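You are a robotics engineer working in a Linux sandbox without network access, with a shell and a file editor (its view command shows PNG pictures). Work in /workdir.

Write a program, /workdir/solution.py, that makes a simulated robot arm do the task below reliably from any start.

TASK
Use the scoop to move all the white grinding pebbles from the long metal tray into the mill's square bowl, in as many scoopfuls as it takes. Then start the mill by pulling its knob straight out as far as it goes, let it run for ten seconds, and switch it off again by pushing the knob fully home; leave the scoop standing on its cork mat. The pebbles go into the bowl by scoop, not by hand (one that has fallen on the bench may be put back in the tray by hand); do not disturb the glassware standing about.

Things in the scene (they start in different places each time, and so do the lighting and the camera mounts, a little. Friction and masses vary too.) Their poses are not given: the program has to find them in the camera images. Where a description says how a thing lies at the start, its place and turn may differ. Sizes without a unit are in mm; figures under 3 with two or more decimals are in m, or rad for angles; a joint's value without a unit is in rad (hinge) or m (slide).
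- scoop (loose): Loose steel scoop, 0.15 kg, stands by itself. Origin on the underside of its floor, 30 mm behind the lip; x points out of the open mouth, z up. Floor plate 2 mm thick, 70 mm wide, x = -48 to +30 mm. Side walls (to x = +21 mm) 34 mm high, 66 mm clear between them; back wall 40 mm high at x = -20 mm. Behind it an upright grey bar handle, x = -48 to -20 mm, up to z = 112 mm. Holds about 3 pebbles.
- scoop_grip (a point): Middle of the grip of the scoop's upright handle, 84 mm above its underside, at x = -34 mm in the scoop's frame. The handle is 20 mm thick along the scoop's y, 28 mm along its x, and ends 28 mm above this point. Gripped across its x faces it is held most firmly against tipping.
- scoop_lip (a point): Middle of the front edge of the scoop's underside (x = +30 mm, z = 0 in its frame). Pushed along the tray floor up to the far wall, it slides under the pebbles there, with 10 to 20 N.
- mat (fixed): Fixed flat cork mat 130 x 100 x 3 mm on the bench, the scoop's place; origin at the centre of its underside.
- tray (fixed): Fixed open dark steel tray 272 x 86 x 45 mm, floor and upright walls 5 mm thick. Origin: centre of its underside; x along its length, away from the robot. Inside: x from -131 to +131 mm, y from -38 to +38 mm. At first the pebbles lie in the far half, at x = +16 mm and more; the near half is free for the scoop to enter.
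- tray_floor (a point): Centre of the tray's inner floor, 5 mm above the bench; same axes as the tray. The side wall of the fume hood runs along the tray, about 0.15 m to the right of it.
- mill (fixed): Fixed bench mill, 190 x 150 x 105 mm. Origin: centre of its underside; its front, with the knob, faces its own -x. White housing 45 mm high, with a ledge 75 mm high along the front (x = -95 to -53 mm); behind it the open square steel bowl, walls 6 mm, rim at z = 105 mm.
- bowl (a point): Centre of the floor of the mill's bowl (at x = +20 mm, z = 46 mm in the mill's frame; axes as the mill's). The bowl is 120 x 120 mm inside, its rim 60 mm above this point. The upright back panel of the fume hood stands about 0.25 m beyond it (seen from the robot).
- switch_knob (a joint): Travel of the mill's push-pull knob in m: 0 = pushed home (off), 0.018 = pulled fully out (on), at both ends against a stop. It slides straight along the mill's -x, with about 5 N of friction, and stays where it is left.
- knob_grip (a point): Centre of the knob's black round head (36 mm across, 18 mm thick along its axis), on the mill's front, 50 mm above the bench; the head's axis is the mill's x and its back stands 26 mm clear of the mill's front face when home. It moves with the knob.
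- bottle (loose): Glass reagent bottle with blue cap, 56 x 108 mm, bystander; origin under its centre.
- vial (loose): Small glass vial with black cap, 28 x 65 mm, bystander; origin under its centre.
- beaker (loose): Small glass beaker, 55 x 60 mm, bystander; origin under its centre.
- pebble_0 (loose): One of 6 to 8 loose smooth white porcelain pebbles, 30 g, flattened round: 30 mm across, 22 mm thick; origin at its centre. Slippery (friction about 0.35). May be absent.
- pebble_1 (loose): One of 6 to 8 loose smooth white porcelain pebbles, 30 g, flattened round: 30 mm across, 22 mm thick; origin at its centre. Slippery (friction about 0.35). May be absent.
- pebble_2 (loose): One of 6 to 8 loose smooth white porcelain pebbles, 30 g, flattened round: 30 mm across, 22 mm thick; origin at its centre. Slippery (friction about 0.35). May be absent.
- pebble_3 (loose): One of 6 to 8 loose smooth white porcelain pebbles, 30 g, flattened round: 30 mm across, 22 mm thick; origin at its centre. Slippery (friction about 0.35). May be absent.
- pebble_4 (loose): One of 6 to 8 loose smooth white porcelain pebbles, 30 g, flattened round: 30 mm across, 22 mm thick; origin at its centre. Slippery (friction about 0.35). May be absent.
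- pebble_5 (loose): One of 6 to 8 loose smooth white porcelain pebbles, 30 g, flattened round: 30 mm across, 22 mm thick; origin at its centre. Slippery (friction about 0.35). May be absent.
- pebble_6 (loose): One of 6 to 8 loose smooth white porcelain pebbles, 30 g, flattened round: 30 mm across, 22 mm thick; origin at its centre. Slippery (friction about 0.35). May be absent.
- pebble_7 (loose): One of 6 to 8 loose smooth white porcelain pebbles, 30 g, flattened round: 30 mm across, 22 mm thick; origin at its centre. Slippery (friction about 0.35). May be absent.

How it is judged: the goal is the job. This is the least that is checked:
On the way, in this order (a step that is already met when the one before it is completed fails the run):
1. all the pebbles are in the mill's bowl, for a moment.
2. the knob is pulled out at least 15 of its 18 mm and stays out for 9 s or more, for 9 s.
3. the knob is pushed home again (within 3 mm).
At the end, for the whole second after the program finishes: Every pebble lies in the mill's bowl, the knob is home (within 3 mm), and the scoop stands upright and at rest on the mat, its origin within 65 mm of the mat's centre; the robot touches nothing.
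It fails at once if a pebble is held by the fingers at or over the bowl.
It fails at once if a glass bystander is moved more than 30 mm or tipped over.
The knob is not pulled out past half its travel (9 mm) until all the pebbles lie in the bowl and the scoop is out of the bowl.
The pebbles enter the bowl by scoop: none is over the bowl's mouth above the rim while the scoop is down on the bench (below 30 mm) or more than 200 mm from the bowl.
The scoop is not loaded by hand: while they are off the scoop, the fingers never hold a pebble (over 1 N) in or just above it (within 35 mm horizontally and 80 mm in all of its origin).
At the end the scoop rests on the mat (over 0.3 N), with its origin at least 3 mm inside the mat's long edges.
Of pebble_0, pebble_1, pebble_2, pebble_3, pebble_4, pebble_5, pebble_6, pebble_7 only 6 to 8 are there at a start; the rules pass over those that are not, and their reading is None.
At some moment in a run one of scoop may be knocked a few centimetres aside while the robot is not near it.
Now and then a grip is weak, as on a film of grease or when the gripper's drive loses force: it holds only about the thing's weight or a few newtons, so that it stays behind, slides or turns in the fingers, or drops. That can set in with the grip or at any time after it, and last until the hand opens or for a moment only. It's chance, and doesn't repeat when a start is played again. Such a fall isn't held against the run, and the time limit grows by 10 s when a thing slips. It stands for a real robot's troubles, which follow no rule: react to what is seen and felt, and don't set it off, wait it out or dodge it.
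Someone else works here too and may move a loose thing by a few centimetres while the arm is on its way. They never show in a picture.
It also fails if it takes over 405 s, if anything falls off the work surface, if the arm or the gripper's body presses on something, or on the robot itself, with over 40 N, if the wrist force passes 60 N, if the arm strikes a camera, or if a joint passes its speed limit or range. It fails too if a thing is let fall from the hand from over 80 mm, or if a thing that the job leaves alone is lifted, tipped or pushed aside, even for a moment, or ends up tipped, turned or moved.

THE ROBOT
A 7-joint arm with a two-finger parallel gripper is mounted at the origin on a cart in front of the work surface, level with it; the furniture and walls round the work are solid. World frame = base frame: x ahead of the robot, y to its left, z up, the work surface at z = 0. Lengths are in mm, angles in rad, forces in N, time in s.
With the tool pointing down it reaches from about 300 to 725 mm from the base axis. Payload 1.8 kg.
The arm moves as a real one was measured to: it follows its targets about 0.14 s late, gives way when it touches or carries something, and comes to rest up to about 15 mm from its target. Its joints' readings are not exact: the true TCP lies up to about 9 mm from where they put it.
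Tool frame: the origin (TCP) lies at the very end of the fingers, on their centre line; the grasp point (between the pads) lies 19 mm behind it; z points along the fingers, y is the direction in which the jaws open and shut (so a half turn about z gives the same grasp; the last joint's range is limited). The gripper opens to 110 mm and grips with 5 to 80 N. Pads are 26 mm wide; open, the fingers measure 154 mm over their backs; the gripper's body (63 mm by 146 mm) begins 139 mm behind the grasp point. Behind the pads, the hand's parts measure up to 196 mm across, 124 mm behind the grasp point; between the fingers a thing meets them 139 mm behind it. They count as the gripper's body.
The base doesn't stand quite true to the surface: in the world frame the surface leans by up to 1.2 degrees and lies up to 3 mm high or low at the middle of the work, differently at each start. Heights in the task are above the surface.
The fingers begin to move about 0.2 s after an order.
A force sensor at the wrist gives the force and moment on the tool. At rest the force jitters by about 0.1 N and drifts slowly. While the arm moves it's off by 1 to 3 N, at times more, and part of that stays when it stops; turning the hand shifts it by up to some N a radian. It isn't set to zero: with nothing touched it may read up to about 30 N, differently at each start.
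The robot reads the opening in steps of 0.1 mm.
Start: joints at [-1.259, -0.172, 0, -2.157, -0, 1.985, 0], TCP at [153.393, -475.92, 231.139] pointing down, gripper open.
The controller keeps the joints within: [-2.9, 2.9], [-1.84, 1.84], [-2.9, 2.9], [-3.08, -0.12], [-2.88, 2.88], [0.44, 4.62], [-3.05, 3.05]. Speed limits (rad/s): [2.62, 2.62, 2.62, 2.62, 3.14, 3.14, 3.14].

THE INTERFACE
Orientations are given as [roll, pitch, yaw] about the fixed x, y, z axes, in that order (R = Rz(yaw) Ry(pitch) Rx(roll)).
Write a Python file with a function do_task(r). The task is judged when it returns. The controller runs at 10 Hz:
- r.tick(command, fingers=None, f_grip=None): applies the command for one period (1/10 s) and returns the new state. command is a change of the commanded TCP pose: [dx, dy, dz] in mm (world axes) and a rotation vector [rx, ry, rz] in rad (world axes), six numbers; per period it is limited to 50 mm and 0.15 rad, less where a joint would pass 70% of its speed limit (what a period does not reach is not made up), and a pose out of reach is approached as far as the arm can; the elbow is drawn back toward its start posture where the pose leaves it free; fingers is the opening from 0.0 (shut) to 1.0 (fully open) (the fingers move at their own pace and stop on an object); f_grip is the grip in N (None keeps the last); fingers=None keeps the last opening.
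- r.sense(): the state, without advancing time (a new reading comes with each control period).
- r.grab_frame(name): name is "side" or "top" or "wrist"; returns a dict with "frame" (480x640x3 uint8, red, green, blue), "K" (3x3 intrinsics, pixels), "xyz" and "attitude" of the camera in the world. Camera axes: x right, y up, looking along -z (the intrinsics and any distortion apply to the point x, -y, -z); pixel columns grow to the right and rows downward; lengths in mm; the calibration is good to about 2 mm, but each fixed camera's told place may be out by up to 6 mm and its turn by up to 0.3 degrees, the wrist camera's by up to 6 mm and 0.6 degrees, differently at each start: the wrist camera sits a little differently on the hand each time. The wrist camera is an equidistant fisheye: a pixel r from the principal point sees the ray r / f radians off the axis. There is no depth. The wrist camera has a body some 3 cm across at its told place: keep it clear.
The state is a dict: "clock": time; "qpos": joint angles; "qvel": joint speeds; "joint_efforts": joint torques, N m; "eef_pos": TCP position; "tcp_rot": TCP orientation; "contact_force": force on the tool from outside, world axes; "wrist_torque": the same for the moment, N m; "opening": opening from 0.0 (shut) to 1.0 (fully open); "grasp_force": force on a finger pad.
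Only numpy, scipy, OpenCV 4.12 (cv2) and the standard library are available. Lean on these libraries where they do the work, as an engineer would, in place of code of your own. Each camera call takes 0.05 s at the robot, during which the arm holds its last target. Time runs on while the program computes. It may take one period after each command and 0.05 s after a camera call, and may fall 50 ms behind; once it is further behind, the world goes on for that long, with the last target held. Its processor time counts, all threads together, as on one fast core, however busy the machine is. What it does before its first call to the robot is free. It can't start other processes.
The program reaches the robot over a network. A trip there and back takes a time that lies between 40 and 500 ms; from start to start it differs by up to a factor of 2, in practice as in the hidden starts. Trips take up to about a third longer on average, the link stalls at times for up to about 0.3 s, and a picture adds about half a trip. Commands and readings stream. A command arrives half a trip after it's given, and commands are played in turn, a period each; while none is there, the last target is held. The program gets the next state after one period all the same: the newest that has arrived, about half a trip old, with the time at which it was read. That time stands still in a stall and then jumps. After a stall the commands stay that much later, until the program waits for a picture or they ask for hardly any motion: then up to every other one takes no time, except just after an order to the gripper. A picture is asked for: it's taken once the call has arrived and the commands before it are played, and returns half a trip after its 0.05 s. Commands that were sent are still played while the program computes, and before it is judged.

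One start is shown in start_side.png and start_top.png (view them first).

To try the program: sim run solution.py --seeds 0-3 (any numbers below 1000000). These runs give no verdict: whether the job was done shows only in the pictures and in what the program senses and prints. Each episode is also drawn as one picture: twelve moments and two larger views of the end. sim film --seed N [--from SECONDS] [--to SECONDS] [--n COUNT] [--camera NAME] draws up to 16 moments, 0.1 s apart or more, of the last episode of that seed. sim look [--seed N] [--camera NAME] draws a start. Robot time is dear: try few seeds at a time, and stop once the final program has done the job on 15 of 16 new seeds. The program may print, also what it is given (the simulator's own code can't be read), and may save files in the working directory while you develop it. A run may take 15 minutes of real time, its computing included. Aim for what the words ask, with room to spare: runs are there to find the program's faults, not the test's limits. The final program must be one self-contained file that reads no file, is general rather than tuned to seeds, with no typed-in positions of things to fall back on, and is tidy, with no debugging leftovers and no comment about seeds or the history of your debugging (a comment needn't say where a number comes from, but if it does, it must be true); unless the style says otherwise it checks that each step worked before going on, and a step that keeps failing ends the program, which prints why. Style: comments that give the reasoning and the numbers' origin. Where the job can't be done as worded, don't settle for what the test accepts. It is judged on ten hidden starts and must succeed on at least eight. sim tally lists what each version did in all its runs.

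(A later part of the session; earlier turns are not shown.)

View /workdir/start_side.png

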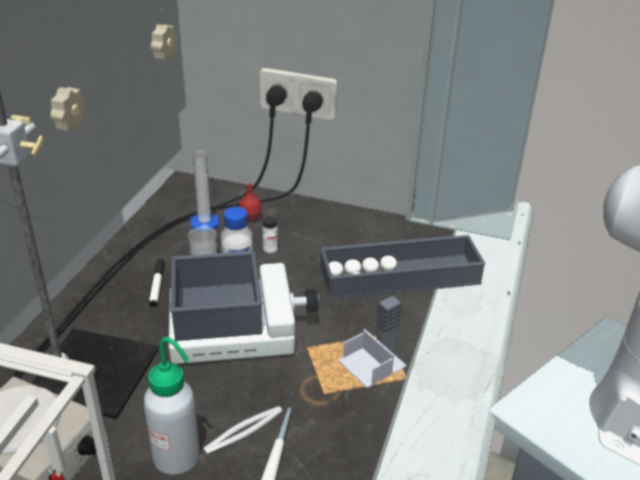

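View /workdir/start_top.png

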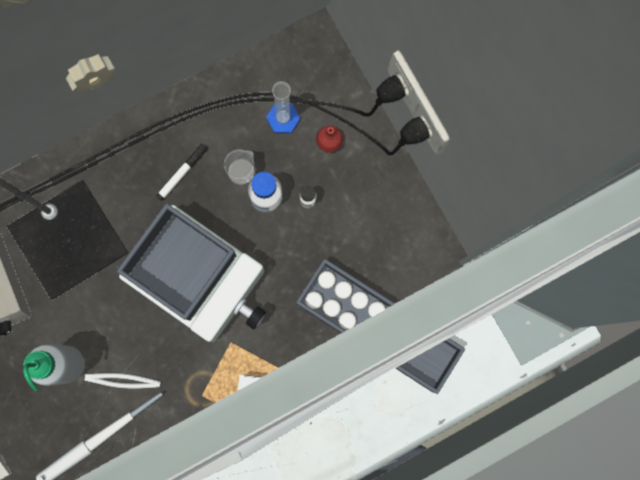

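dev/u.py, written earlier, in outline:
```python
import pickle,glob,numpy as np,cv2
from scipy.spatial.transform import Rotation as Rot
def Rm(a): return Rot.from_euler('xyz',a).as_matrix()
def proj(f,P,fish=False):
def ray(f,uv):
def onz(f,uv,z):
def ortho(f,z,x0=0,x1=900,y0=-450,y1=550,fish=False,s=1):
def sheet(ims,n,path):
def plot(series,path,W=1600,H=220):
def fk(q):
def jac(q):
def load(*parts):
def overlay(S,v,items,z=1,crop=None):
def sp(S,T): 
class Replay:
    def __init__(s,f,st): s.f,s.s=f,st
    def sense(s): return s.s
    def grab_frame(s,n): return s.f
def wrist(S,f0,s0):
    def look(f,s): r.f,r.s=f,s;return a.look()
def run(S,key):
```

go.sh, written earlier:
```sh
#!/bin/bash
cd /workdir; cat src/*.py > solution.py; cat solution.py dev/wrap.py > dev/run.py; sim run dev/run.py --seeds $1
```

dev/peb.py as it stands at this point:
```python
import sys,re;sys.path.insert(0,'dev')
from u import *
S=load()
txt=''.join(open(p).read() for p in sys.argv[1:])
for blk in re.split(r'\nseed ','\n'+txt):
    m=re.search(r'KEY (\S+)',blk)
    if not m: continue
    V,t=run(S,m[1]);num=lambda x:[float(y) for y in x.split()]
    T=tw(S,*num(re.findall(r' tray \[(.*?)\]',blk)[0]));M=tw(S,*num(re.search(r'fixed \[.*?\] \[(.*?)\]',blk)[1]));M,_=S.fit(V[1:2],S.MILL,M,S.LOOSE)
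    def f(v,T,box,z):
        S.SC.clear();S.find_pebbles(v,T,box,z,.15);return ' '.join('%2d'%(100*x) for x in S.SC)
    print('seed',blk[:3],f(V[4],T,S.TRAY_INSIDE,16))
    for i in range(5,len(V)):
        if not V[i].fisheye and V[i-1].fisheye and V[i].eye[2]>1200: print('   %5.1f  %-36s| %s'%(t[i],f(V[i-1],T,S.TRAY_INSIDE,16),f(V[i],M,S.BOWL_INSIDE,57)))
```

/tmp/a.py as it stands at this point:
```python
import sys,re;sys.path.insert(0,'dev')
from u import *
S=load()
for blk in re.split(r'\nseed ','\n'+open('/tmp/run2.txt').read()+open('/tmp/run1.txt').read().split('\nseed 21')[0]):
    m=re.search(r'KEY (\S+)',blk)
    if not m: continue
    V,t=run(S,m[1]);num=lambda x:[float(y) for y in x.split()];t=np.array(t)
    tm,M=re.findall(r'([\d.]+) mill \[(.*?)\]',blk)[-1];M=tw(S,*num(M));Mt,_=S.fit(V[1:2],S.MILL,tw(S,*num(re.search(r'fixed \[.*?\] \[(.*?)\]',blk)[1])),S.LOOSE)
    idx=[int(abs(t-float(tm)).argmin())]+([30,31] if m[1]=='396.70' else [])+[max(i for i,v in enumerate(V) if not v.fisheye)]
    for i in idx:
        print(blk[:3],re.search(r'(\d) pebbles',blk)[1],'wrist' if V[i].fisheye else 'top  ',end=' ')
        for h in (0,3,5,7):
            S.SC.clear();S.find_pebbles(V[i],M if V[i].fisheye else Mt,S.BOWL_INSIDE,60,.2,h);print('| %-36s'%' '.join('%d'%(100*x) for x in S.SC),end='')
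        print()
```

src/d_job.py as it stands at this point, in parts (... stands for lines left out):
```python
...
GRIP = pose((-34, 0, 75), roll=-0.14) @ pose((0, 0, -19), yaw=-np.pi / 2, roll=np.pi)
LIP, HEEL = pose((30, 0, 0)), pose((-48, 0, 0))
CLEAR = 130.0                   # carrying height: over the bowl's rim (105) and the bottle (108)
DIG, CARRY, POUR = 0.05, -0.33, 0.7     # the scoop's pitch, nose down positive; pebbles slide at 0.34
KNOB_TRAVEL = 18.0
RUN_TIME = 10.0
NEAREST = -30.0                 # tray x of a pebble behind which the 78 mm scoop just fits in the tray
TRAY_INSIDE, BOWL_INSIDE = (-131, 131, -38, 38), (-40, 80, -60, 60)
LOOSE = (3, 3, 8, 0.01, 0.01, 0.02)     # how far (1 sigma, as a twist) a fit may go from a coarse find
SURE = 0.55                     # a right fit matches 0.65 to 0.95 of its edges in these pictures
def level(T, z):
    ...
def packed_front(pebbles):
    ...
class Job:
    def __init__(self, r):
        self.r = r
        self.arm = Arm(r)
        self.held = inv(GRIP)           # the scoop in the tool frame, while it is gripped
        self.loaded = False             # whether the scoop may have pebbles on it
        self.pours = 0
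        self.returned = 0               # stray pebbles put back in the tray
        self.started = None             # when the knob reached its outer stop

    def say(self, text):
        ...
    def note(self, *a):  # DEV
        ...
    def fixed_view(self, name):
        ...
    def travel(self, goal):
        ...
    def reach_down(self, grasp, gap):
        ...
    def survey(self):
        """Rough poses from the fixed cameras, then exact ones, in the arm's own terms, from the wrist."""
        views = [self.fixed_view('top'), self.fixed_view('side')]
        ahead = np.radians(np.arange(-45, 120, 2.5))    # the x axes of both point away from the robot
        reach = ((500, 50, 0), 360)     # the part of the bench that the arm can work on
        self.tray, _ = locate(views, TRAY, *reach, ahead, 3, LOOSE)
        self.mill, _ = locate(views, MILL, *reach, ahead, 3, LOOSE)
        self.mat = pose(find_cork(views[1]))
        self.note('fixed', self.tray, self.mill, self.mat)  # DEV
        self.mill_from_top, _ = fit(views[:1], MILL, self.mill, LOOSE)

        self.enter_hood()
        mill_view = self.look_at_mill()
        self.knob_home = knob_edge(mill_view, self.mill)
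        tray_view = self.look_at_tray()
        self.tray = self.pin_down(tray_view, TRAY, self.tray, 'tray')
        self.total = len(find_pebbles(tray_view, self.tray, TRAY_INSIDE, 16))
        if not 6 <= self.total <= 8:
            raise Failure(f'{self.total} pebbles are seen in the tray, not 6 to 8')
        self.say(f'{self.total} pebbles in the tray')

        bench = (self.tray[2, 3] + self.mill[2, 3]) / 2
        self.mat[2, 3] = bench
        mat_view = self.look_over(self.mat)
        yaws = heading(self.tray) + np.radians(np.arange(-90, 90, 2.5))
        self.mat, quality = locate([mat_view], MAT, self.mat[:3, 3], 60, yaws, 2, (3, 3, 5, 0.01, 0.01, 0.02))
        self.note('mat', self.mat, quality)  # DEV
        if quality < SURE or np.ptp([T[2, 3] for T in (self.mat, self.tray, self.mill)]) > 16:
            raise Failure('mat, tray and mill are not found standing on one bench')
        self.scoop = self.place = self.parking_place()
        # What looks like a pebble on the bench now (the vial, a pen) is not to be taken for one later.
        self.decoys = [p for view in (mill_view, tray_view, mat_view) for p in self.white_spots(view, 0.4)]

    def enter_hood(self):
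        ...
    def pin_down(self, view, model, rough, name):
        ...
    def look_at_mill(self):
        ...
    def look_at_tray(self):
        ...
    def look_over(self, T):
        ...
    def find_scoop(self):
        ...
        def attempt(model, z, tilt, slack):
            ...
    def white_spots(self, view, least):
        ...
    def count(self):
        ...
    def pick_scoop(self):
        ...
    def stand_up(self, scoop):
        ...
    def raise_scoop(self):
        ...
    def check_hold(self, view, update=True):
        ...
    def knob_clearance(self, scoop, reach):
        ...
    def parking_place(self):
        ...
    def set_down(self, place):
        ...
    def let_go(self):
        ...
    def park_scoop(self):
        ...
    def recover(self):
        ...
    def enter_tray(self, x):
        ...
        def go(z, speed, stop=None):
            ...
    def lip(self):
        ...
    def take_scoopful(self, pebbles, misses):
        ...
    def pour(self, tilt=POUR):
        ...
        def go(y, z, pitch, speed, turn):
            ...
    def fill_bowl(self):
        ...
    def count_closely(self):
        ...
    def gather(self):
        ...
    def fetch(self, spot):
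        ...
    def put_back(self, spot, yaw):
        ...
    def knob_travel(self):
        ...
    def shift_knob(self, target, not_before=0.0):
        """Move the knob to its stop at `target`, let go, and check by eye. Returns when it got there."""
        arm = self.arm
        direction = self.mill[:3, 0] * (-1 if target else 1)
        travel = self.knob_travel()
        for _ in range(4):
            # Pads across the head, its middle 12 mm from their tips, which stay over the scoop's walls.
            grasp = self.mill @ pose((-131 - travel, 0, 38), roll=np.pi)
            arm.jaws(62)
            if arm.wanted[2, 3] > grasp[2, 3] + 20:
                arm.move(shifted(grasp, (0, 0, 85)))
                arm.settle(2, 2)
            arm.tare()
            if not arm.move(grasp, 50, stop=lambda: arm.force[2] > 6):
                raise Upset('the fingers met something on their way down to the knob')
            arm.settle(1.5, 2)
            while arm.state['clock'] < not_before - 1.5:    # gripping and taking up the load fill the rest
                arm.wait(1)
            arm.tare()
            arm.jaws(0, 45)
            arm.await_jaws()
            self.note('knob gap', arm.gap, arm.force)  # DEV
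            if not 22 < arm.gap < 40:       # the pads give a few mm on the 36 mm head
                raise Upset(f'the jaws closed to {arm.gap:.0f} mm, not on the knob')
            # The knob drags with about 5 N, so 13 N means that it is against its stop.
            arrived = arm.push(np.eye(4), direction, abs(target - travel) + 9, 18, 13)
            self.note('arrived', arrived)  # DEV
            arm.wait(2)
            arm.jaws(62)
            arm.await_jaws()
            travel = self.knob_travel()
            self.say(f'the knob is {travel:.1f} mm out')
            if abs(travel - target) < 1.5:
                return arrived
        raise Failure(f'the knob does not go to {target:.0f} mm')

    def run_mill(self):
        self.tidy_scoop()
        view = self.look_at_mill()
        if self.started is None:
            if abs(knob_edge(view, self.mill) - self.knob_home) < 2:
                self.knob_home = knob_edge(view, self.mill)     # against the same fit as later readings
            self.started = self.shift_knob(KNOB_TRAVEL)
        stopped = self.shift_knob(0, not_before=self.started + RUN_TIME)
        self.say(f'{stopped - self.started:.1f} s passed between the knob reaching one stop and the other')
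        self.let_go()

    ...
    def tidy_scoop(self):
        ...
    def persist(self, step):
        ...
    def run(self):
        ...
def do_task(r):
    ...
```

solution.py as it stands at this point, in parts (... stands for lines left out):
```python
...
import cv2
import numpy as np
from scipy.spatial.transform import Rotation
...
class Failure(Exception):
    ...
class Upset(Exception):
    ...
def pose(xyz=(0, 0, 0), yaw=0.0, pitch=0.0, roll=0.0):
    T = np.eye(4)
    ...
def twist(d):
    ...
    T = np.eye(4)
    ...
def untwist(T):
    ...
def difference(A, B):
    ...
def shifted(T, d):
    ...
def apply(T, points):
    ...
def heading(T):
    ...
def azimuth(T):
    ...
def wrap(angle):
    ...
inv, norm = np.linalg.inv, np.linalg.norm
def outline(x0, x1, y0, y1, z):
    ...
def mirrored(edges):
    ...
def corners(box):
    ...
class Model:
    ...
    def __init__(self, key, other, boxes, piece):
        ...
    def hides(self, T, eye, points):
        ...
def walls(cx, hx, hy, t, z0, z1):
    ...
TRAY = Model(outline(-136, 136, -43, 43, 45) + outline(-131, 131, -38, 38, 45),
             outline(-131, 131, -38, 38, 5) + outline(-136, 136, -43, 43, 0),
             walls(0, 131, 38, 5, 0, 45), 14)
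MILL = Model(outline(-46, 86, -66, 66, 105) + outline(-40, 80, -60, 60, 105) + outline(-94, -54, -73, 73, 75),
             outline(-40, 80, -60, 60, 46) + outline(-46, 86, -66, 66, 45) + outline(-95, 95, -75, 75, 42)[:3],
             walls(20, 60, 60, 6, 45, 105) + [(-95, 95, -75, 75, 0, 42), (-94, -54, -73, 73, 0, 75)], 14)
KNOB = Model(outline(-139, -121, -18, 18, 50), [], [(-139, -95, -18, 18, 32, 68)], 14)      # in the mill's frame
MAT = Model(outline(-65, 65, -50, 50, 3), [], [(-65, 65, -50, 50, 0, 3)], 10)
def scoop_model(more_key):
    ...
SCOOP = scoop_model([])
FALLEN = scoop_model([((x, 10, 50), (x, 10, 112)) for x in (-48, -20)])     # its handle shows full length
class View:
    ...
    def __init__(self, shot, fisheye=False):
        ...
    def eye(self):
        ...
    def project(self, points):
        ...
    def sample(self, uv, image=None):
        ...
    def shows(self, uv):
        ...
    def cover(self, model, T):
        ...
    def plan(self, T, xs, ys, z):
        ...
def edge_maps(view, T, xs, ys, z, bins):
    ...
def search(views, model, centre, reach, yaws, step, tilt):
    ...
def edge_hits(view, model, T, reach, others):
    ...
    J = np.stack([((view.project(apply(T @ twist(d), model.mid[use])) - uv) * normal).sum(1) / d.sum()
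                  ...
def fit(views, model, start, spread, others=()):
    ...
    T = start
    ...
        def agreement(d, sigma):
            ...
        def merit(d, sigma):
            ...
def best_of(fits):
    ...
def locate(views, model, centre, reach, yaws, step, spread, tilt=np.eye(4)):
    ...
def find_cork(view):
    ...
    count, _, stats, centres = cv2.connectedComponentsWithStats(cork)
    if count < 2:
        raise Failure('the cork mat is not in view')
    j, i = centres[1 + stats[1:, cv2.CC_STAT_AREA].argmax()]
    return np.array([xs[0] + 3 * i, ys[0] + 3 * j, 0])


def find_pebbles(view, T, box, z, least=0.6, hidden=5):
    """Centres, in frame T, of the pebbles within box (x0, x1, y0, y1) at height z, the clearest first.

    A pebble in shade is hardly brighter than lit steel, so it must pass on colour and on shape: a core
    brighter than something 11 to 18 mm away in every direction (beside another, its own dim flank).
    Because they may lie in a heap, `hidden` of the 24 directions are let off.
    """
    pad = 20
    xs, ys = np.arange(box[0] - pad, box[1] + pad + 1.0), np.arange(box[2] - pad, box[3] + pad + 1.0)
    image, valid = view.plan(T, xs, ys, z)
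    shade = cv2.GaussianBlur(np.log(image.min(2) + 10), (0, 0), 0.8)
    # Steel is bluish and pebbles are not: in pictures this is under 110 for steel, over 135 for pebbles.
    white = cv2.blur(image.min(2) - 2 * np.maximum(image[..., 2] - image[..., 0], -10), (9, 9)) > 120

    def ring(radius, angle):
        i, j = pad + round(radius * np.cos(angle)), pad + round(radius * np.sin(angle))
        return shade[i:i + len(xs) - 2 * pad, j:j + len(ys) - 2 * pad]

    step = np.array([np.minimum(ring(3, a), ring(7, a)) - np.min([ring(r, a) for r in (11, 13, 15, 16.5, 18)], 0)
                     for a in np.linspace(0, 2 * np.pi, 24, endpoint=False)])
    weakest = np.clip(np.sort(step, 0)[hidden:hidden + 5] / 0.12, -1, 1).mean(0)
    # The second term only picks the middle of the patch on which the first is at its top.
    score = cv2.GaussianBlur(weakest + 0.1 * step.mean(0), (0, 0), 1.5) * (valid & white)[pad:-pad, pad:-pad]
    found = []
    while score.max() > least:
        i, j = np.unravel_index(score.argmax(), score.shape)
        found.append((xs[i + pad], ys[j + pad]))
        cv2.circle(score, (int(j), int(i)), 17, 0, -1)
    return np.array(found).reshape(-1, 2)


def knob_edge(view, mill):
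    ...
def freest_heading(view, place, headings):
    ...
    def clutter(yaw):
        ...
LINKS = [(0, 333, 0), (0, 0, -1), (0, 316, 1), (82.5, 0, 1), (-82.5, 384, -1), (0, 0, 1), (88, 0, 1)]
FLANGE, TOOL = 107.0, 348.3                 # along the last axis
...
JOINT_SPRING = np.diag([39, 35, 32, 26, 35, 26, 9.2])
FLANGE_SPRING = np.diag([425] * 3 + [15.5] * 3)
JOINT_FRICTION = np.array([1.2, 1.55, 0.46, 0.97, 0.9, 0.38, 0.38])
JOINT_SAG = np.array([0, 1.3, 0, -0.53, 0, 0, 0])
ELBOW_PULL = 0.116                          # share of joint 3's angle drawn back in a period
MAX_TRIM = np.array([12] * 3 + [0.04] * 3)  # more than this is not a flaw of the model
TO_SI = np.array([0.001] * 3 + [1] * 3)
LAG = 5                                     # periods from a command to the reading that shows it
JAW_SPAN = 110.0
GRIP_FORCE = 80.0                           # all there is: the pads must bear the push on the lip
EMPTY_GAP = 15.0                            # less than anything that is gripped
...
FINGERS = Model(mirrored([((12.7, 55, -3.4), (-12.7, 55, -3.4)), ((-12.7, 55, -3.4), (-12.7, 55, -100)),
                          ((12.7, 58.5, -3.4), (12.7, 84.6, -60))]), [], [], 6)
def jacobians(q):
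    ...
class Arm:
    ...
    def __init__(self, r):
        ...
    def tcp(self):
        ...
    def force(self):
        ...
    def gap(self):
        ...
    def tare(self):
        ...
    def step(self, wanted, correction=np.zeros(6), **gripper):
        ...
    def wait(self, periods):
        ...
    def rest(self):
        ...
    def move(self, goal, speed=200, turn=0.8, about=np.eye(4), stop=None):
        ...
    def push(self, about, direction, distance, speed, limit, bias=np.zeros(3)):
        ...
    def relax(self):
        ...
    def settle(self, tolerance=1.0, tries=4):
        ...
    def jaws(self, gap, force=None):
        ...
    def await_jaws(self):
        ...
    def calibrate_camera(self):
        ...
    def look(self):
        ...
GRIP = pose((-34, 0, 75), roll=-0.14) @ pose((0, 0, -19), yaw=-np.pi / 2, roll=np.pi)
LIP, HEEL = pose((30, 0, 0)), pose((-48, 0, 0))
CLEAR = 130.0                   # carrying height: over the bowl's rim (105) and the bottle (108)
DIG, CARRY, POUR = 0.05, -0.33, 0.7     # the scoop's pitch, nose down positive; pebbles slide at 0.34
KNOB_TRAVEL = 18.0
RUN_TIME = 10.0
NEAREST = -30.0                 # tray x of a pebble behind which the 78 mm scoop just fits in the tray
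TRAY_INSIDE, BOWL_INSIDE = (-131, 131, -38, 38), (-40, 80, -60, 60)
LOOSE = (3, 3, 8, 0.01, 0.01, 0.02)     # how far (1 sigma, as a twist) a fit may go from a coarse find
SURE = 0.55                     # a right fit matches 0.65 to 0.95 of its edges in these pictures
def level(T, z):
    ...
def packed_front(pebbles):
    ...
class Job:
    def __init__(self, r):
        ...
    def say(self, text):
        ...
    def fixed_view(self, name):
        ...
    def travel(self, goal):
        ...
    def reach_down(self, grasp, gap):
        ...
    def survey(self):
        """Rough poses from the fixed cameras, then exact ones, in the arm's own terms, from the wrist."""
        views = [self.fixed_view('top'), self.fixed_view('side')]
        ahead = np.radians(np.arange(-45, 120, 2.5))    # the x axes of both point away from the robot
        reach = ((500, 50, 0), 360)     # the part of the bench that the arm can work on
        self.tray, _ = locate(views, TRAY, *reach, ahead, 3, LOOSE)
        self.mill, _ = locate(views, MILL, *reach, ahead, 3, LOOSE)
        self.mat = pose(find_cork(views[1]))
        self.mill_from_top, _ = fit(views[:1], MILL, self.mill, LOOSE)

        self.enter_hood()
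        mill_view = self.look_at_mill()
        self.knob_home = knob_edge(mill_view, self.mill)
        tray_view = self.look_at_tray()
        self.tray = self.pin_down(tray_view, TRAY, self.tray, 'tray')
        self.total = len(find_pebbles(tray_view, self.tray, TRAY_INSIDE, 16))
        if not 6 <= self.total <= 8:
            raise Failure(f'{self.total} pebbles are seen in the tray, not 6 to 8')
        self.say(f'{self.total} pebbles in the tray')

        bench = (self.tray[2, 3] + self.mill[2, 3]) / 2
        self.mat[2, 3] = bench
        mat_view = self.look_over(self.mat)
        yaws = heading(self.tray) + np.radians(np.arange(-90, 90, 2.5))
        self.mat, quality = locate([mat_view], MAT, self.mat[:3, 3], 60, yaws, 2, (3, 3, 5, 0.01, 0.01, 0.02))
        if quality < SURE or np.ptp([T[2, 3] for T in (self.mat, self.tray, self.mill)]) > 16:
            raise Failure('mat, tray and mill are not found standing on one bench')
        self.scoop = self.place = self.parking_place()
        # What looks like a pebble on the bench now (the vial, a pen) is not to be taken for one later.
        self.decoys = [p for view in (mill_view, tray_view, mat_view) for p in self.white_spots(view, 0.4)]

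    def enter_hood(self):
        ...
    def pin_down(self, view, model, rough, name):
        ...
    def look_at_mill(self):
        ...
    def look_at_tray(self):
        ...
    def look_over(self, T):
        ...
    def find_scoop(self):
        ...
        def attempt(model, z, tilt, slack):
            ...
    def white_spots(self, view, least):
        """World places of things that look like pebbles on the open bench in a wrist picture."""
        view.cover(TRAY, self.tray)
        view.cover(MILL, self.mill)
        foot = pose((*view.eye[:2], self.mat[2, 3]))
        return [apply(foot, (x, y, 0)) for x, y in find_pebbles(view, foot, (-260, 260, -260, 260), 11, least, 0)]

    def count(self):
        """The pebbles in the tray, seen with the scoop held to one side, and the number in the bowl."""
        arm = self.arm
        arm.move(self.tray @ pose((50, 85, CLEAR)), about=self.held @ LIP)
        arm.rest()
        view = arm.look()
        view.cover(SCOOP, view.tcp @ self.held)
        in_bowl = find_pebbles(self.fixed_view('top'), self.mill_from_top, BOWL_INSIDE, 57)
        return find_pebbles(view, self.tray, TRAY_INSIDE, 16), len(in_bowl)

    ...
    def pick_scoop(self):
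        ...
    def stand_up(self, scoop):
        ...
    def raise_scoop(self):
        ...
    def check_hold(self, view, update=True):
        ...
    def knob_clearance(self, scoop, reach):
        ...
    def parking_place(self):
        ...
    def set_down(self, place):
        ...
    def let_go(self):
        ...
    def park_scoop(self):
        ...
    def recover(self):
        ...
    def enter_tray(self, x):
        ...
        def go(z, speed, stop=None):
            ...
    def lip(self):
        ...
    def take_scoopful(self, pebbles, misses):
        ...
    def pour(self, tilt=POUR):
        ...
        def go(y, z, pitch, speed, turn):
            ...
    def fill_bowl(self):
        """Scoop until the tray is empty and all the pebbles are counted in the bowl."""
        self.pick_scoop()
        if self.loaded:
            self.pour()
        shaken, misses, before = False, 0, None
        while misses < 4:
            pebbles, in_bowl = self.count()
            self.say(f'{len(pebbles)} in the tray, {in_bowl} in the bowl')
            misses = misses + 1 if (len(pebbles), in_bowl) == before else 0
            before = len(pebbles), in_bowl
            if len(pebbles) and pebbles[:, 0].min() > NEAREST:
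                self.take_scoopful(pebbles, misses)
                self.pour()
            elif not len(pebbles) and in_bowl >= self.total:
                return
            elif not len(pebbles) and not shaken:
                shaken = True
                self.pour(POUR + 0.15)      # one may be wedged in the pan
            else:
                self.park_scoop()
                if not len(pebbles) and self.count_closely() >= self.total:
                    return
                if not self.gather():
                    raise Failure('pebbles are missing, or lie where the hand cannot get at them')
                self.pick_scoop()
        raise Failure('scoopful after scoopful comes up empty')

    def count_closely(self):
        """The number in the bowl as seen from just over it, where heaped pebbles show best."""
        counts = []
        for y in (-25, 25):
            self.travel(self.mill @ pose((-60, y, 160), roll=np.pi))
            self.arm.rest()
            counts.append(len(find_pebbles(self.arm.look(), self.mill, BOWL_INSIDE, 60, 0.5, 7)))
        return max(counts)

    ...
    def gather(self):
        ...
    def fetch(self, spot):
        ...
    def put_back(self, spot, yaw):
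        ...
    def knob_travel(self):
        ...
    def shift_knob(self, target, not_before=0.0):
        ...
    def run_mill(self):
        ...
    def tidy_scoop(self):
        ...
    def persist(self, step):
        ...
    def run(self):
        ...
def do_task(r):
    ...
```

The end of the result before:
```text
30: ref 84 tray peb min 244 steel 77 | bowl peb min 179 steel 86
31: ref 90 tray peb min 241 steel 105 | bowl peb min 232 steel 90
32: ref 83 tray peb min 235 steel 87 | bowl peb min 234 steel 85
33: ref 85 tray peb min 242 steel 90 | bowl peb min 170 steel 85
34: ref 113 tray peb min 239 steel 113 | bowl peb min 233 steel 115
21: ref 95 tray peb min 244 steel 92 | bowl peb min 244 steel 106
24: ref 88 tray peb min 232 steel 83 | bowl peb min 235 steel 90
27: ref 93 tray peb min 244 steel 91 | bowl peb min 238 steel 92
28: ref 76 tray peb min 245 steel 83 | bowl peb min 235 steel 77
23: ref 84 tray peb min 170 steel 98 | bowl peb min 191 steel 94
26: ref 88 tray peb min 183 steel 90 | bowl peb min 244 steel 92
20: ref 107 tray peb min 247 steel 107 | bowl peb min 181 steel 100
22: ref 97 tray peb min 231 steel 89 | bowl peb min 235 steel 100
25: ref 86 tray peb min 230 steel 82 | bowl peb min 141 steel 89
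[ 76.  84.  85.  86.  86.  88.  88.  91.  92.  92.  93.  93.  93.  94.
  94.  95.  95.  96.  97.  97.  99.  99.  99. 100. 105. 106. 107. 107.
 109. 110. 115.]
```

```bash
cd /workdir; python3 - <<'E'
def rep(a,b):
    global s
    assert a in s,a
    s=s.replace(a,b)
p='src/b_vision.py'; s=open(p).read()
rep('''def find_pebbles(view, T, box, z, least=0.6, hidden=5):
    """Centres, in frame T, of the pebbles within box (x0, x1, y0, y1) at height z, the clearest first.
''','''def whiteness(image):
    """Brightness less a penalty for blue: the steel is bluish and the pebbles are not."""
    return cv2.blur(image.min(2) - 2 * np.maximum(image[..., 2] - image[..., 0], -10), (9, 9))


def find_pebbles(view, T, box, z, steel, least=0.6, hidden=5):
    """Centres, in frame T, of the pebbles within box (x0, x1, y0, y1) at height z.
''')
rep('''    # Steel is bluish and pebbles are not: in pictures this is under 110 for steel, over 135 for pebbles.
    white = cv2.blur(image.min(2) - 2 * np.maximum(image[..., 2] - image[..., 0], -10), (9, 9)) > 120
''','''    # `steel` is the empty bowl's whiteness. In pictures other steel is up to 15 above it, pebbles 55 or more.
    white = whiteness(image) > steel + 30
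''')
open(p,'w').write(s)
p='src/d_job.py'; s=open(p).read()
rep('''self.mill, LOOSE)

''','''self.mill, LOOSE)
        bowl_floor, _ = views[0].plan(self.mill_from_top, np.arange(-40.0, 81), np.arange(-60.0, 61), 57)
        self.steel = np.percentile(whiteness(bowl_floor), 90)       # its lit part

''')
rep("TRAY_INSIDE, 16)","TRAY_INSIDE, 16, self.steel)")
rep("BOWL_INSIDE, 57)","BOWL_INSIDE, 57, self.steel)")
rep("BOWL_INSIDE, 60, 0.5, 7)","BOWL_INSIDE, 60, self.steel, 0.5, 7)")
rep('''        return [apply(foot, (x, y, 0)) for x, y in find_pebbles(view, foot, (-260, 260, -260, 260), 11, least, 0)]
''','''        spots = find_pebbles(view, foot, (-260, 260, -260, 260), 11, self.steel, least, 0)
        return [apply(foot, (x, y, 0)) for x, y in spots]
''')
rep("in_bowl >= self.total","in_bowl == self.total")
open(p,'w').write(s)
E
cat src/*.py | grep -v "# DEV" > solution.py; python3 -m pyflakes solution.py; awk 'length>118' solution.py
cat > dev/peb.py <<'E'
import sys,re;sys.path.insert(0,'dev')
from u import *
S=load();seen=set()
txt=''.join(open(p).read() for p in sys.argv[1:])
for blk in re.split(r'\nseed ','\n'+txt):
    m=re.search(r'KEY (\S+)',blk)
    if not m or m[1] in seen: continue
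    seen.add(m[1]);V,t=run(S,m[1]);num=lambda x:[float(y) for y in x.split()]
    T=tw(S,*num(re.findall(r' tray \[(.*?)\]',blk)[0]));M=tw(S,*num(re.search(r'fixed \[.*?\] \[(.*?)\]',blk)[1]));M,_=S.fit(V[1:2],S.MILL,M,S.LOOSE)
    st=np.percentile(S.whiteness(V[1].plan(M,np.arange(-40.,81),np.arange(-60.,61),57)[0]),90)
    f=lambda v,T,box,z,*a:len(S.find_pebbles(v,T,box,z,st,*a))
    Mw=tw(S,*num(re.findall(r' mill \[(.*?)\]',blk)[0]))
    close=[f(v,Mw,S.BOWL_INSIDE,60,.5,7) for v in V[5:] if v.fisheye and abs(S.apply(S.inv(Mw),v.tcp[:3,3])-(-75,0,163)).max()<30]
    print('seed',blk[:3],f(V[4],T,S.TRAY_INSIDE,16),[f(V[i-1],T,S.TRAY_INSIDE,16)+f(V[i],M,S.BOWL_INSIDE,57) for i in range(5,len(V)) if not V[i].fisheye and V[i-1].fisheye and V[i].eye[2]>1200],'close',close)
E
python3 dev/peb.py /tmp/f3[0-4].txt /tmp/run3.txt /tmp/run2.txt /tmp/run1.txt
```

```text
seed 30: 7 [7, 7, 7, 7] close [7, 8]
seed 31: 6 [6, 6, 6, 6, 6] close [6, 6]
seed 32: 7 [7, 7, 7, 7] close [7, 7]
seed 33: 6 [6, 6, 6, 6, 6] close [7, 7]
seed 34: 7 [7, 7, 3, 3, 3, 4, 5] close [3, 3, 3, 5, 5, 5]
seed 21: 8 [8, 8, 8, 8, 8] close [8, 8]
seed 24: 6 [6, 6, 6] close [6, 6]
seed 27: 6 [6, 6, 6, 6, 6] close [6, 6]
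seed 28: 7 [7, 7, 7, 7, 7] close [7, 7]
seed 23: 7 [7, 7, 7] close [7, 7]
seed 26: 7 [7, 7, 7] close [7, 7]
seed 20: 6 [6, 6, 6, 6] close [6, 6]
seed 22: 7 [7, 7, 7, 7] close [7, 7]
seed 25: 6 [6, 6, 6] close [6, 6]
```

```bash
cd /workdir; for a in "" ",.7,6" ",.8,7"; do sed "s/,60,.5,7)/,60$a)/" dev/peb.py > /tmp/peb2.py; python3 /tmp/peb2.py /tmp/f3[0-4].txt /tmp/run3.txt /tmp/run2.txt /tmp/run1.txt | sed 's/\[.*close//' | xargs; done
```

```text
seed 30: 7 [7, 7] seed 31: 6 [6, 6] seed 32: 7 [7, 7] seed 33: 6 [6, 6] seed 34: 7 [3, 3, 3, 5, 5, 5] seed 21: 8 [8, 8] seed 24: 6 [6, 6] seed 27: 6 [6, 6] seed 28: 7 [7, 7] seed 23: 7 [7, 7] seed 26: 7 [7, 7] seed 20: 6 [6, 6] seed 22: 7 [7, 7] seed 25: 6 [6, 6]
seed 30: 7 [7, 7] seed 31: 6 [6, 6] seed 32: 7 [7, 7] seed 33: 6 [6, 6] seed 34: 7 [3, 3, 3, 5, 5, 5] seed 21: 8 [8, 8] seed 24: 6 [6, 6] seed 27: 6 [6, 6] seed 28: 7 [7, 7] seed 23: 7 [7, 7] seed 26: 7 [7, 7] seed 20: 6 [6, 6] seed 22: 7 [7, 7] seed 25: 6 [6, 6]
seed 30: 7 [7, 7] seed 31: 6 [6, 6] seed 32: 7 [7, 7] seed 33: 6 [6, 6] seed 34: 7 [3, 3, 3, 5, 5, 5] seed 21: 8 [8, 8] seed 24: 6 [6, 6] seed 27: 6 [6, 6] seed 28: 7 [7, 7] seed 23: 7 [7, 7] seed 26: 7 [7, 7] seed 20: 6 [6, 6] seed 22: 7 [7, 7] seed 25: 6 [6, 6]
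```

```bash
cd /workdir; sed -i 's/self.steel, 0.5, 7)/self.steel, 0.7, 6)/' src/d_job.py; cat src/*.py | grep -v "# DEV" > solution.py; python3 -m pyflakes solution.py; md5sum solution.py; sim run solution.py --seeds 200-203 > /tmp/v2.txt 2>&1; cat /tmp/v2.txt
```

```text
74a00596fea743344428a59b5b151ba0  solution.py
seed 200: ran (159.61 s, 1.7 s of it while the program computed)
  peaks (forces smoothed over 0.04 s; joint_speed as a share of its limit): {'wrist_N': 15.74, 'joint_speed': 0.37}
  printed:
     11.1 s: 7 pebbles in the tray
     25.6 s: 7 in the tray, 0 in the bowl
     57.3 s: 5 in the tray, 2 in the bowl
     86.0 s: 2 in the tray, 5 in the bowl
    115.3 s: 0 in the tray, 7 in the bowl
    140.9 s: the knob is 18.2 mm out
    152.8 s: the knob is 0.2 mm out
    152.8 s: 13.0 s passed between the knob reaching one stop and the other
    158.1 s: done: the pebbles are in the bowl, the mill has run and is off, the scoop is on its mat
seed 201: ran (174.67 s, 2.13 s of it while the program computed)
  peaks (forces smoothed over 0.04 s; joint_speed as a share of its limit): {'wrist_N': 15.93, 'joint_speed': 0.39}; upsets: ['scoop knocked at 117.5 s']
  printed:
     12.5 s: 8 pebbles in the tray
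     25.6 s: the grip on the scoop gave way
     42.7 s: 8 in the tray, 0 in the bowl
     74.8 s: 4 in the tray, 4 in the bowl
    104.3 s: 0 in the tray, 8 in the bowl
    132.6 s: the knob is 18.0 mm out
    144.6 s: the knob is 0.0 mm out
    144.6 s: 11.9 s passed between the knob reaching one stop and the other
    150.6 s: the scoop is out of its place
    173.1 s: done: the pebbles are in the bowl, the mill has run and is off, the scoop is on its mat
seed 202: ran (154.74 s, 2.08 s of it while the program computed)
  peaks (forces smoothed over 0.04 s; joint_speed as a share of its limit): {'wrist_N': 16.8, 'joint_speed': 0.4}; upsets: ['scoop knocked at 99.4 s']
  printed:
     11.8 s: 8 pebbles in the tray
     27.9 s: 8 in the tray, 0 in the bowl
     57.4 s: 4 in the tray, 4 in the bowl
     86.7 s: 0 in the tray, 8 in the bowl
    113.9 s: the knob is 18.0 mm out
    125.9 s: the knob is -0.2 mm out
    125.9 s: 11.8 s passed between the knob reaching one stop and the other
    131.7 s: the scoop is out of its place
    153.2 s: done: the pebbles are in the bowl, the mill has run and is off, the scoop is on its mat
seed 203: ran (159.26 s, 1.98 s of it while the program computed)
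  peaks (forces smoothed over 0.04 s; joint_speed as a share of its limit): {'wrist_N': 16.24, 'joint_speed': 0.45}; upsets: ['scoop knocked at 105.5 s']
  printed:
     11.7 s: 6 pebbles in the tray
     28.6 s: 6 in the tray, 0 in the bowl
     62.7 s: 2 in the tray, 4 in the bowl
     92.5 s: 0 in the tray, 6 in the bowl
    120.3 s: the knob is 18.8 mm out
    132.0 s: the knob is 0.5 mm out
    132.0 s: 13.8 s passed between the knob reaching one stop and the other
    137.8 s: the scoop is out of its place
    157.7 s: done: the pebbles are in the bowl, the mill has run and is off, the scoop is on its mat
seed 200 drawn, picture: /workdir/pics/film_67_200.png
seed 201 drawn, picture: /workdir/pics/film_67_201.png
seed 202 drawn, picture: /workdir/pics/film_67_202.png
seed 203 drawn, picture: /workdir/pics/film_67_203.png
4 run
```

```bash
cd /workdir; sim run solution.py --seeds 204-209 > /tmp/v3.txt 2>&1; cat /tmp/v3.txt
```

```text
seed 204: ran (194.68 s, 2.05 s of it while the program computed)
  peaks (forces smoothed over 0.04 s; joint_speed as a share of its limit): {'wrist_N': 15.68, 'joint_speed': 0.37}; upsets: ['scoop knocked at 140.3 s']
  printed:
     12.0 s: 7 pebbles in the tray
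     28.1 s: 7 in the tray, 0 in the bowl
     57.9 s: 6 in the tray, 1 in the bowl
     97.5 s: 4 in the tray, 3 in the bowl
    127.9 s: 0 in the tray, 7 in the bowl
    155.0 s: the knob is 17.8 mm out
    166.6 s: the knob is -0.2 mm out
    166.6 s: 11.8 s passed between the knob reaching one stop and the other
    172.0 s: the scoop is out of its place
    193.2 s: done: the pebbles are in the bowl, the mill has run and is off, the scoop is on its mat
seed 205: ran (182.43 s, 2.03 s of it while the program computed)
  peaks (forces smoothed over 0.04 s; joint_speed as a share of its limit): {'wrist_N': 15.27, 'joint_speed': 0.39}; upsets: ['scoop knocked at 129.2 s']
  printed:
     11.4 s: 7 pebbles in the tray
     28.8 s: 7 in the tray, 0 in the bowl
     57.9 s: 6 in the tray, 1 in the bowl
     88.2 s: 2 in the tray, 5 in the bowl
    117.5 s: 0 in the tray, 7 in the bowl
    143.0 s: the knob is 18.5 mm out
    154.9 s: the knob is 0.2 mm out
    154.9 s: 12.2 s passed between the knob reaching one stop and the other
    160.3 s: the scoop is out of its place
    180.9 s: done: the pebbles are in the bowl, the mill has run and is off, the scoop is on its mat
seed 206: ran (160.58 s, 1.58 s of it while the program computed)
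  peaks (forces smoothed over 0.04 s; joint_speed as a share of its limit): {'wrist_N': 15.5, 'joint_speed': 0.4}; upsets: ['scoop knocked at 122.6 s']
  printed:
     11.4 s: 8 pebbles in the tray
     28.7 s: 8 in the tray, 0 in the bowl
     57.1 s: 6 in the tray, 2 in the bowl
     83.9 s: 4 in the tray, 4 in the bowl
    111.0 s: 0 in the tray, 8 in the bowl
    137.1 s: the knob is 19.5 mm out
    144.8 s: the knob is 19.8 mm out
    152.4 s: the knob is 19.8 mm out
    159.2 s: the knob is 19.8 mm out
    stopped: the knob does not go to 18 mm
seed 207: ran (133.71 s, 1.71 s of it while the program computed)
  peaks (forces smoothed over 0.04 s; joint_speed as a share of its limit): {'wrist_N': 16.33, 'joint_speed': 0.38}; upsets: ['scoop knocked at 8.8 s']
  printed:
     11.8 s: 6 pebbles in the tray
     25.9 s: 6 in the tray, 0 in the bowl
     58.0 s: 2 in the tray, 4 in the bowl
     88.1 s: 0 in the tray, 6 in the bowl
    114.4 s: the knob is 18.8 mm out
    126.2 s: the knob is 0.5 mm out
    126.2 s: 11.8 s passed between the knob reaching one stop and the other
    132.2 s: done: the pebbles are in the bowl, the mill has run and is off, the scoop is on its mat
seed 208: ran (181.88 s, 2.02 s of it while the program computed)
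  peaks (forces smoothed over 0.04 s; joint_speed as a share of its limit): {'wrist_N': 15.81, 'joint_speed': 0.39}; upsets: ['scoop knocked at 127.2 s']
  printed:
     11.4 s: 8 pebbles in the tray
     28.0 s: 8 in the tray, 0 in the bowl
     59.2 s: 6 in the tray, 2 in the bowl
     87.1 s: 4 in the tray, 4 in the bowl
    115.3 s: 0 in the tray, 8 in the bowl
    141.5 s: the knob is 18.8 mm out
    154.6 s: the knob is 0.2 mm out
    154.6 s: 11.7 s passed between the knob reaching one stop and the other
    159.9 s: the scoop is out of its place
    180.3 s: done: the pebbles are in the bowl, the mill has run and is off, the scoop is on its mat
seed 209: ran (128.91 s, 1.72 s of it while the program computed)
  peaks (forces smoothed over 0.04 s; joint_speed as a share of its limit): {'wrist_N': 15.35, 'joint_speed': 0.35}
  printed:
     11.2 s: 6 pebbles in the tray
     26.5 s: 6 in the tray, 0 in the bowl
     58.4 s: 2 in the tray, 4 in the bowl
     85.7 s: 0 in the tray, 6 in the bowl
    110.8 s: the knob is 18.2 mm out
    122.4 s: the knob is 0.2 mm out
    122.4 s: 12.8 s passed between the knob reaching one stop and the other
    127.4 s: done: the pebbles are in the bowl, the mill has run and is off, the scoop is on its mat
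seed 204 drawn, picture: /workdir/pics/film_73_204.png
seed 205 drawn, picture: /workdir/pics/film_73_205.png
seed 206 drawn, picture: /workdir/pics/film_73_206.png
seed 207 drawn, picture: /workdir/pics/film_73_207.png
seed 208 drawn, picture: /workdir/pics/film_73_208.png
seed 209 drawn, picture: /workdir/pics/film_73_209.png
6 run
```

```bash
cd /workdir; python3 - <<'E'
def rep(a,b):
    global s
    assert a in s,a
    s=s.replace(a,b)
p='src/d_job.py'; s=open(p).read()
rep('''        direction = self.mill[:3, 0] * (-1 if target else 1)
        travel = self.knob_travel()
''','''        outward = 1 if target else -1
        travel = self.knob_travel()
''')
rep('''            arm.settle(1.5, 2)
            while arm''','''            arm.settle(1.5, 2)
            if not self.knob_touched:
                # Readings differ by up to 2 mm between viewpoints: take zero from where they will be made.
                self.note('zero', travel, self.knob_travel())  # DEV
                self.knob_home, self.knob_touched, travel = knob_edge(arm.look(), self.mill), True, 0.0
            while arm''')
rep("arm.push(np.eye(4), direction, abs","arm.push(np.eye(4), -outward * self.mill[:3, 0], abs")
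rep('''            travel = self.knob_travel()
            self.say(f'the knob is {travel:.1f} mm out')
            if abs(travel - target) < 1.5:
''','''            before, travel = travel, self.knob_travel()
            self.say(f'the knob is {travel:.1f} mm out')
            # A reading that is a little short will do if a further try has not moved the knob.
            if outward * (target - travel) < (2.5 if abs(travel - before) < 0.5 else 1.2):
''')
rep('''        view = self.look_at_mill()
        if self.started is None:
            if abs(knob_edge(view, self.mill) - self.knob_home) < 2:
                self.knob_home = knob_edge(view, self.mill)     # against the same fit as later readings
''','''        self.look_at_mill()
        if self.started is None:
''')
rep('''        self.started = None ''','''        self.knob_touched = False
        self.started = None ''')
open(p,'w').write(s)
E
sed -n '/the knob$/,/the whole$/p' src/d_job.py; dev/go.sh 206 > /tmp/v4.txt; tail -22 /tmp/v4.txt | cut -c1-150; grep ' mill \[' /tmp/v4.txt
```

```text
    # ------------------------------------------------------------ the knob

    def knob_travel(self):
        return self.knob_home - knob_edge(self.arm.look(), self.mill)

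    def shift_knob(self, target, not_before=0.0):
        """Move the knob to its stop at `target`, let go, and check by eye. Returns when it got there."""
        arm = self.arm
        outward = 1 if target else -1
        travel = self.knob_travel()
        for _ in range(4):
            # Pads across the head, its middle 12 mm from their tips, which stay over the scoop's walls.
            grasp = self.mill @ pose((-131 - travel, 0, 38), roll=np.pi)
            arm.jaws(62)
            if arm.wanted[2, 3] > grasp[2, 3] + 20:
                arm.move(shifted(grasp, (0, 0, 85)))
                arm.settle(2, 2)
            arm.tare()
            if not arm.move(grasp, 50, stop=lambda: arm.force[2] > 6):
                raise Upset('the fingers met something on their way down to the knob')
            arm.settle(1.5, 2)
            if not self.knob_touched:
                # Readings differ by up to 2 mm between viewpoints: take zero from where they will be made.
                self.note('zero', travel, self.knob_travel())  # DEV
                self.knob_home, self.knob_touched, travel = knob_edge(arm.look(), self.mill), True, 0.0
            while arm.state['clock'] < not_before - 1.5:    # gripping and taking up the load fill the rest
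                arm.wait(1)
            arm.tare()
            arm.jaws(0, 45)
            arm.await_jaws()
            self.note('knob gap', arm.gap, arm.force)  # DEV
            if not 22 < arm.gap < 40:       # the pads give a few mm on the 36 mm head
                raise Upset(f'the jaws closed to {arm.gap:.0f} mm, not on the knob')
            # The knob drags with about 5 N, so 13 N means that it is against its stop.
            arrived = arm.push(np.eye(4), -outward * self.mill[:3, 0], abs(target - travel) + 9, 18, 13)
            self.note('arrived', arrived)  # DEV
            arm.wait(2)
            arm.jaws(62)
            arm.await_jaws()
            before, travel = travel, self.knob_travel()
            self.say(f'the knob is {travel:.1f} mm out')
            # A reading that is a little short will do if a further try has not moved the knob.
            if outward * (target - travel) < (2.5 if abs(travel - before) < 0.5 else 1.2):
                return arrived
        raise Failure(f'the knob does not go to {target:.0f} mm')

    def run_mill(self):
        self.tidy_scoop()
        self.look_at_mill()
        if self.started is None:
            self.started = self.shift_knob(KNOB_TRAVEL)
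        stopped = self.shift_knob(0, not_before=self.started + RUN_TIME)
        self.say(f'{stopped - self.started:.1f} s passed between the knob reaching one stop and the other')
        self.let_go()

    # ------------------------------------------------------------ the whole
          155.6 zero 0.0 1.25
          156.7 knob gap 32.56 [0.05, -0.4, 0.99]
          161.7 arrived 159.18
    163.2 s: the knob is 18.2 mm out
          168.5 knob gap 32.56 [1.49, -1.1, -0.48]
          173.5 arrived 170.9
    175.0 s: the knob is 0.0 mm out
    175.0 s: 11.7 s passed between the knob reaching one stop and the other
          180.6 scoop [471.2 138.9   7.3  -0.7  -0.9  62.5] 0.87
          180.6 parked [ 37.7 -42.8   5.1  -0.9  -0.5   8.1] [56.79, 5.75, 2.15, -0.0, -0.02, 0.14]
    180.6 s: the scoop is out of its place
          182.3 scoop [471.6 138.6   8.3  -0.7  -0.9  62.3] 0.84
          184.1 scoop [471.5 138.1   7.4  -0.4  -1.1  62.6] 0.93
          188.0 scoop [471.  138.2   5.5   0.5  -0.6  62.7] 0.86
          190.6 held [-0.  -0.8  0.8 -0.7  0.1 -0.4] 0.88
          197.3 set [ 3.8  3.9  0.9  0.  -0.5  0.1] [-2.47, -0.4, 7.0]
          201.3 scoop [413.7 137.8   6.7  -0.5  -0.9  54.1] 0.86
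          201.3 parked [ 3.3  3.3  4.6 -0.8 -0.5 -0.3] [-0.77, 4.61, 1.57, -0.0, -0.02, -0.01]
    201.3 s: done: the pebbles are in the bowl, the mill has run and is off, the scoop is on its mat
    KEY 383.53
seed 206 drawn, picture: /workdir/pics/film_74_206.png
1 run
          8.2 mill [537.8 345.    6.5  -0.   -1.3  50.7] 0.76
          150.2 mill [537.7 345.1   5.9  -0.1  -1.1  50.6] 0.71
```

```bash
cd /workdir; python3 - <<'E'
p='src/d_job.py'; s=open(p).read()
a='''                self.knob_home, self.knob_touched, travel = knob_edge(arm.look(), self.mill), True, 0.0
'''
assert a in s
s=s.replace(a,'''                self.knob_touched, offset = True, self.knob_travel()
                if abs(offset) < 4:
                    self.knob_home -= offset
''')
open(p,'w').write(s)
E
cat src/*.py | grep -v "# DEV" > solution.py; python3 -m pyflakes solution.py; md5sum solution.py; sim run solution.py --seeds 300-304 > /tmp/w1.txt 2>&1; grep -v -e printed -e drawn /tmp/w1.txt | sed 's/(forces.*limit)//'
```

```text
2407997961d0cb476545816b04369d0a  solution.py
seed 300: ran (131.32 s, 1.63 s of it while the program computed)
  peaks : {'wrist_N': 15.67, 'joint_speed': 0.37}
     11.0 s: 6 pebbles in the tray
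     25.9 s: 6 in the tray, 0 in the bowl
     57.7 s: 4 in the tray, 2 in the bowl
     86.4 s: 0 in the tray, 6 in the bowl
    112.5 s: the knob is 18.0 mm out
    124.5 s: the knob is 0.0 mm out
    124.5 s: 11.8 s passed between the knob reaching one stop and the other
    129.8 s: done: the pebbles are in the bowl, the mill has run and is off, the scoop is on its mat
seed 301: ran (133.65 s, 1.79 s of it while the program computed)
  peaks : {'wrist_N': 17.37, 'joint_speed': 0.42}
     11.4 s: 6 pebbles in the tray
     27.2 s: 6 in the tray, 0 in the bowl
     56.7 s: 2 in the tray, 4 in the bowl
     85.4 s: 0 in the tray, 6 in the bowl
    113.2 s: the knob is 18.0 mm out
    126.6 s: the knob is 0.0 mm out
    126.6 s: 11.9 s passed between the knob reaching one stop and the other
    132.0 s: done: the pebbles are in the bowl, the mill has run and is off, the scoop is on its mat
seed 302: ran (165.35 s, 1.77 s of it while the program computed)
  peaks : {'wrist_N': 16.86, 'joint_speed': 0.39}
     12.0 s: 8 pebbles in the tray
     29.9 s: 8 in the tray, 0 in the bowl
     59.3 s: 6 in the tray, 2 in the bowl
     88.6 s: 3 in the tray, 5 in the bowl
    117.9 s: 0 in the tray, 8 in the bowl
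    145.8 s: the knob is 18.0 mm out
    158.1 s: the knob is 0.0 mm out
    158.1 s: 13.7 s passed between the knob reaching one stop and the other
    163.8 s: done: the pebbles are in the bowl, the mill has run and is off, the scoop is on its mat
seed 303: ran (237.41 s, 14.47 s of it while the program computed)
  peaks : {'wrist_N': 20.59, 'joint_speed': 0.43}; upsets: ['scoop knocked at 136.7 s']
     11.3 s: 7 pebbles in the tray
     26.7 s: 7 in the tray, 0 in the bowl
     57.4 s: 6 in the tray, 1 in the bowl
     85.8 s: 2 in the tray, 5 in the bowl
    114.7 s: 0 in the tray, 6 in the bowl
    125.6 s: 0 in the tray, 6 in the bowl
    174.5 s: a stray pebble is back in the tray
    211.6 s: 0 in the tray, 6 in the bowl
    stopped: pebbles are missing, or lie where the hand cannot get at them
seed 304: ran (154.83 s, 1.79 s of it while the program computed)
  peaks : {'wrist_N': 16.35, 'joint_speed': 0.43}
     11.3 s: 7 pebbles in the tray
     26.8 s: 7 in the tray, 0 in the bowl
     53.3 s: 5 in the tray, 2 in the bowl
     80.3 s: 2 in the tray, 5 in the bowl
    109.4 s: 0 in the tray, 7 in the bowl
    135.8 s: the knob is 18.2 mm out
    147.7 s: the knob is 0.0 mm out
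    147.7 s: 11.9 s passed between the knob reaching one stop and the other
    153.3 s: done: the pebbles are in the bowl, the mill has run and is off, the scoop is on its mat
5 run
```

View /workdir/pics/film_79_303.png

```bash
cd /workdir; grep drawn /tmp/w1.txt; sim film --seed 303 --from 91 --to 113 --n 16 --camera top; sim film --seed 303 --from 150 --to 200 --n 16 --camera wrist
```

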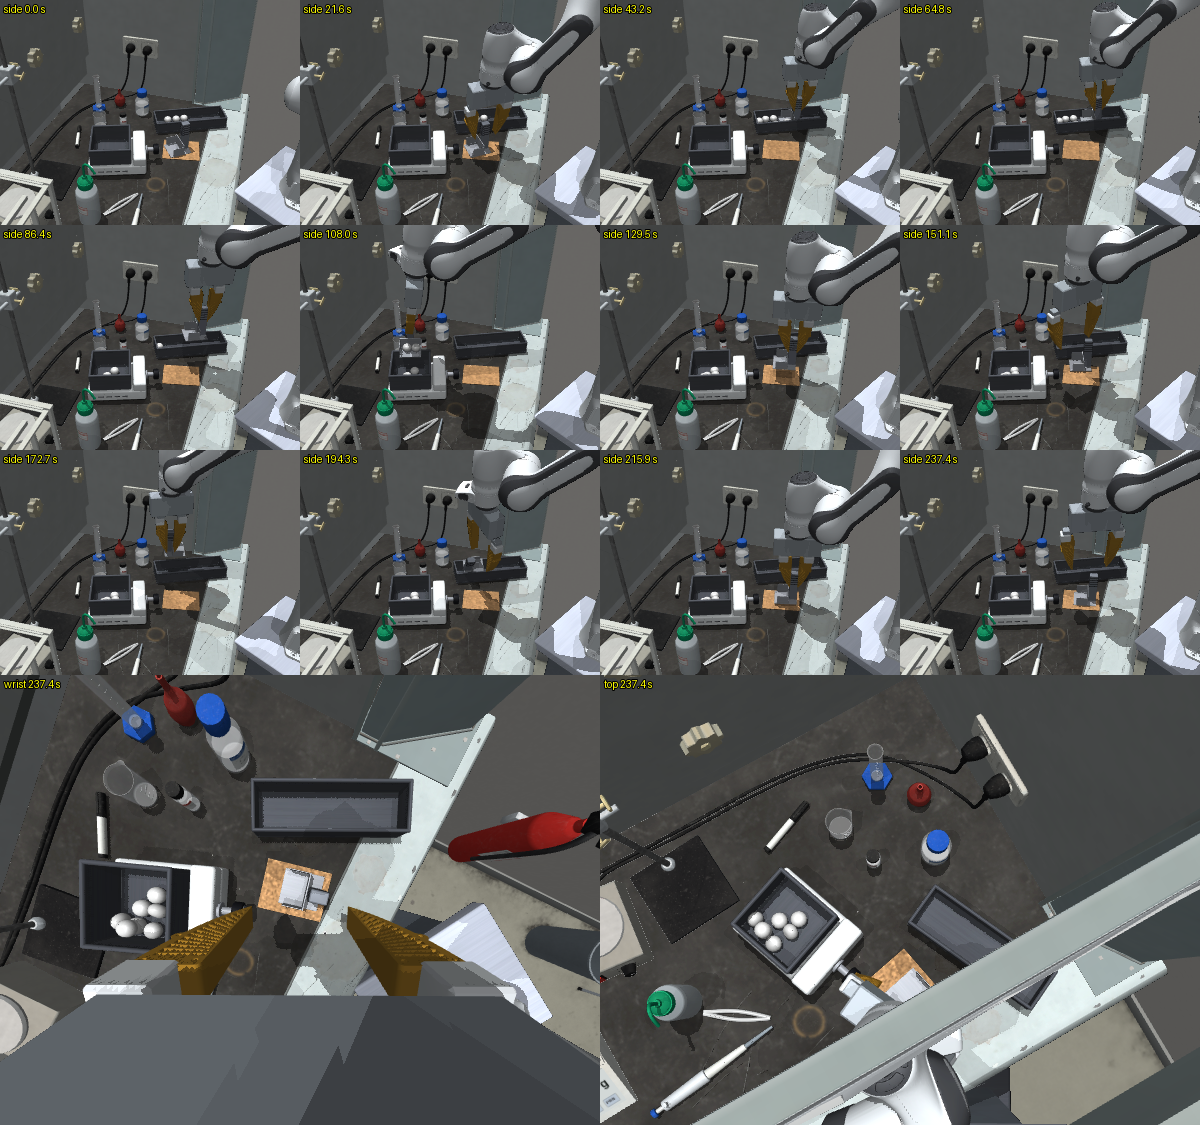

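```text
seed 300 drawn, picture: /workdir/pics/film_79_300.png
seed 301 drawn, picture: /workdir/pics/film_79_301.png
seed 302 drawn, picture: /workdir/pics/film_79_302.png
seed 303 drawn, picture: /workdir/pics/film_79_303.png
seed 304 drawn, picture: /workdir/pics/film_79_304.png
picture: /workdir/pics/part_4_303.png
picture: /workdir/pics/part_5_303.png
```

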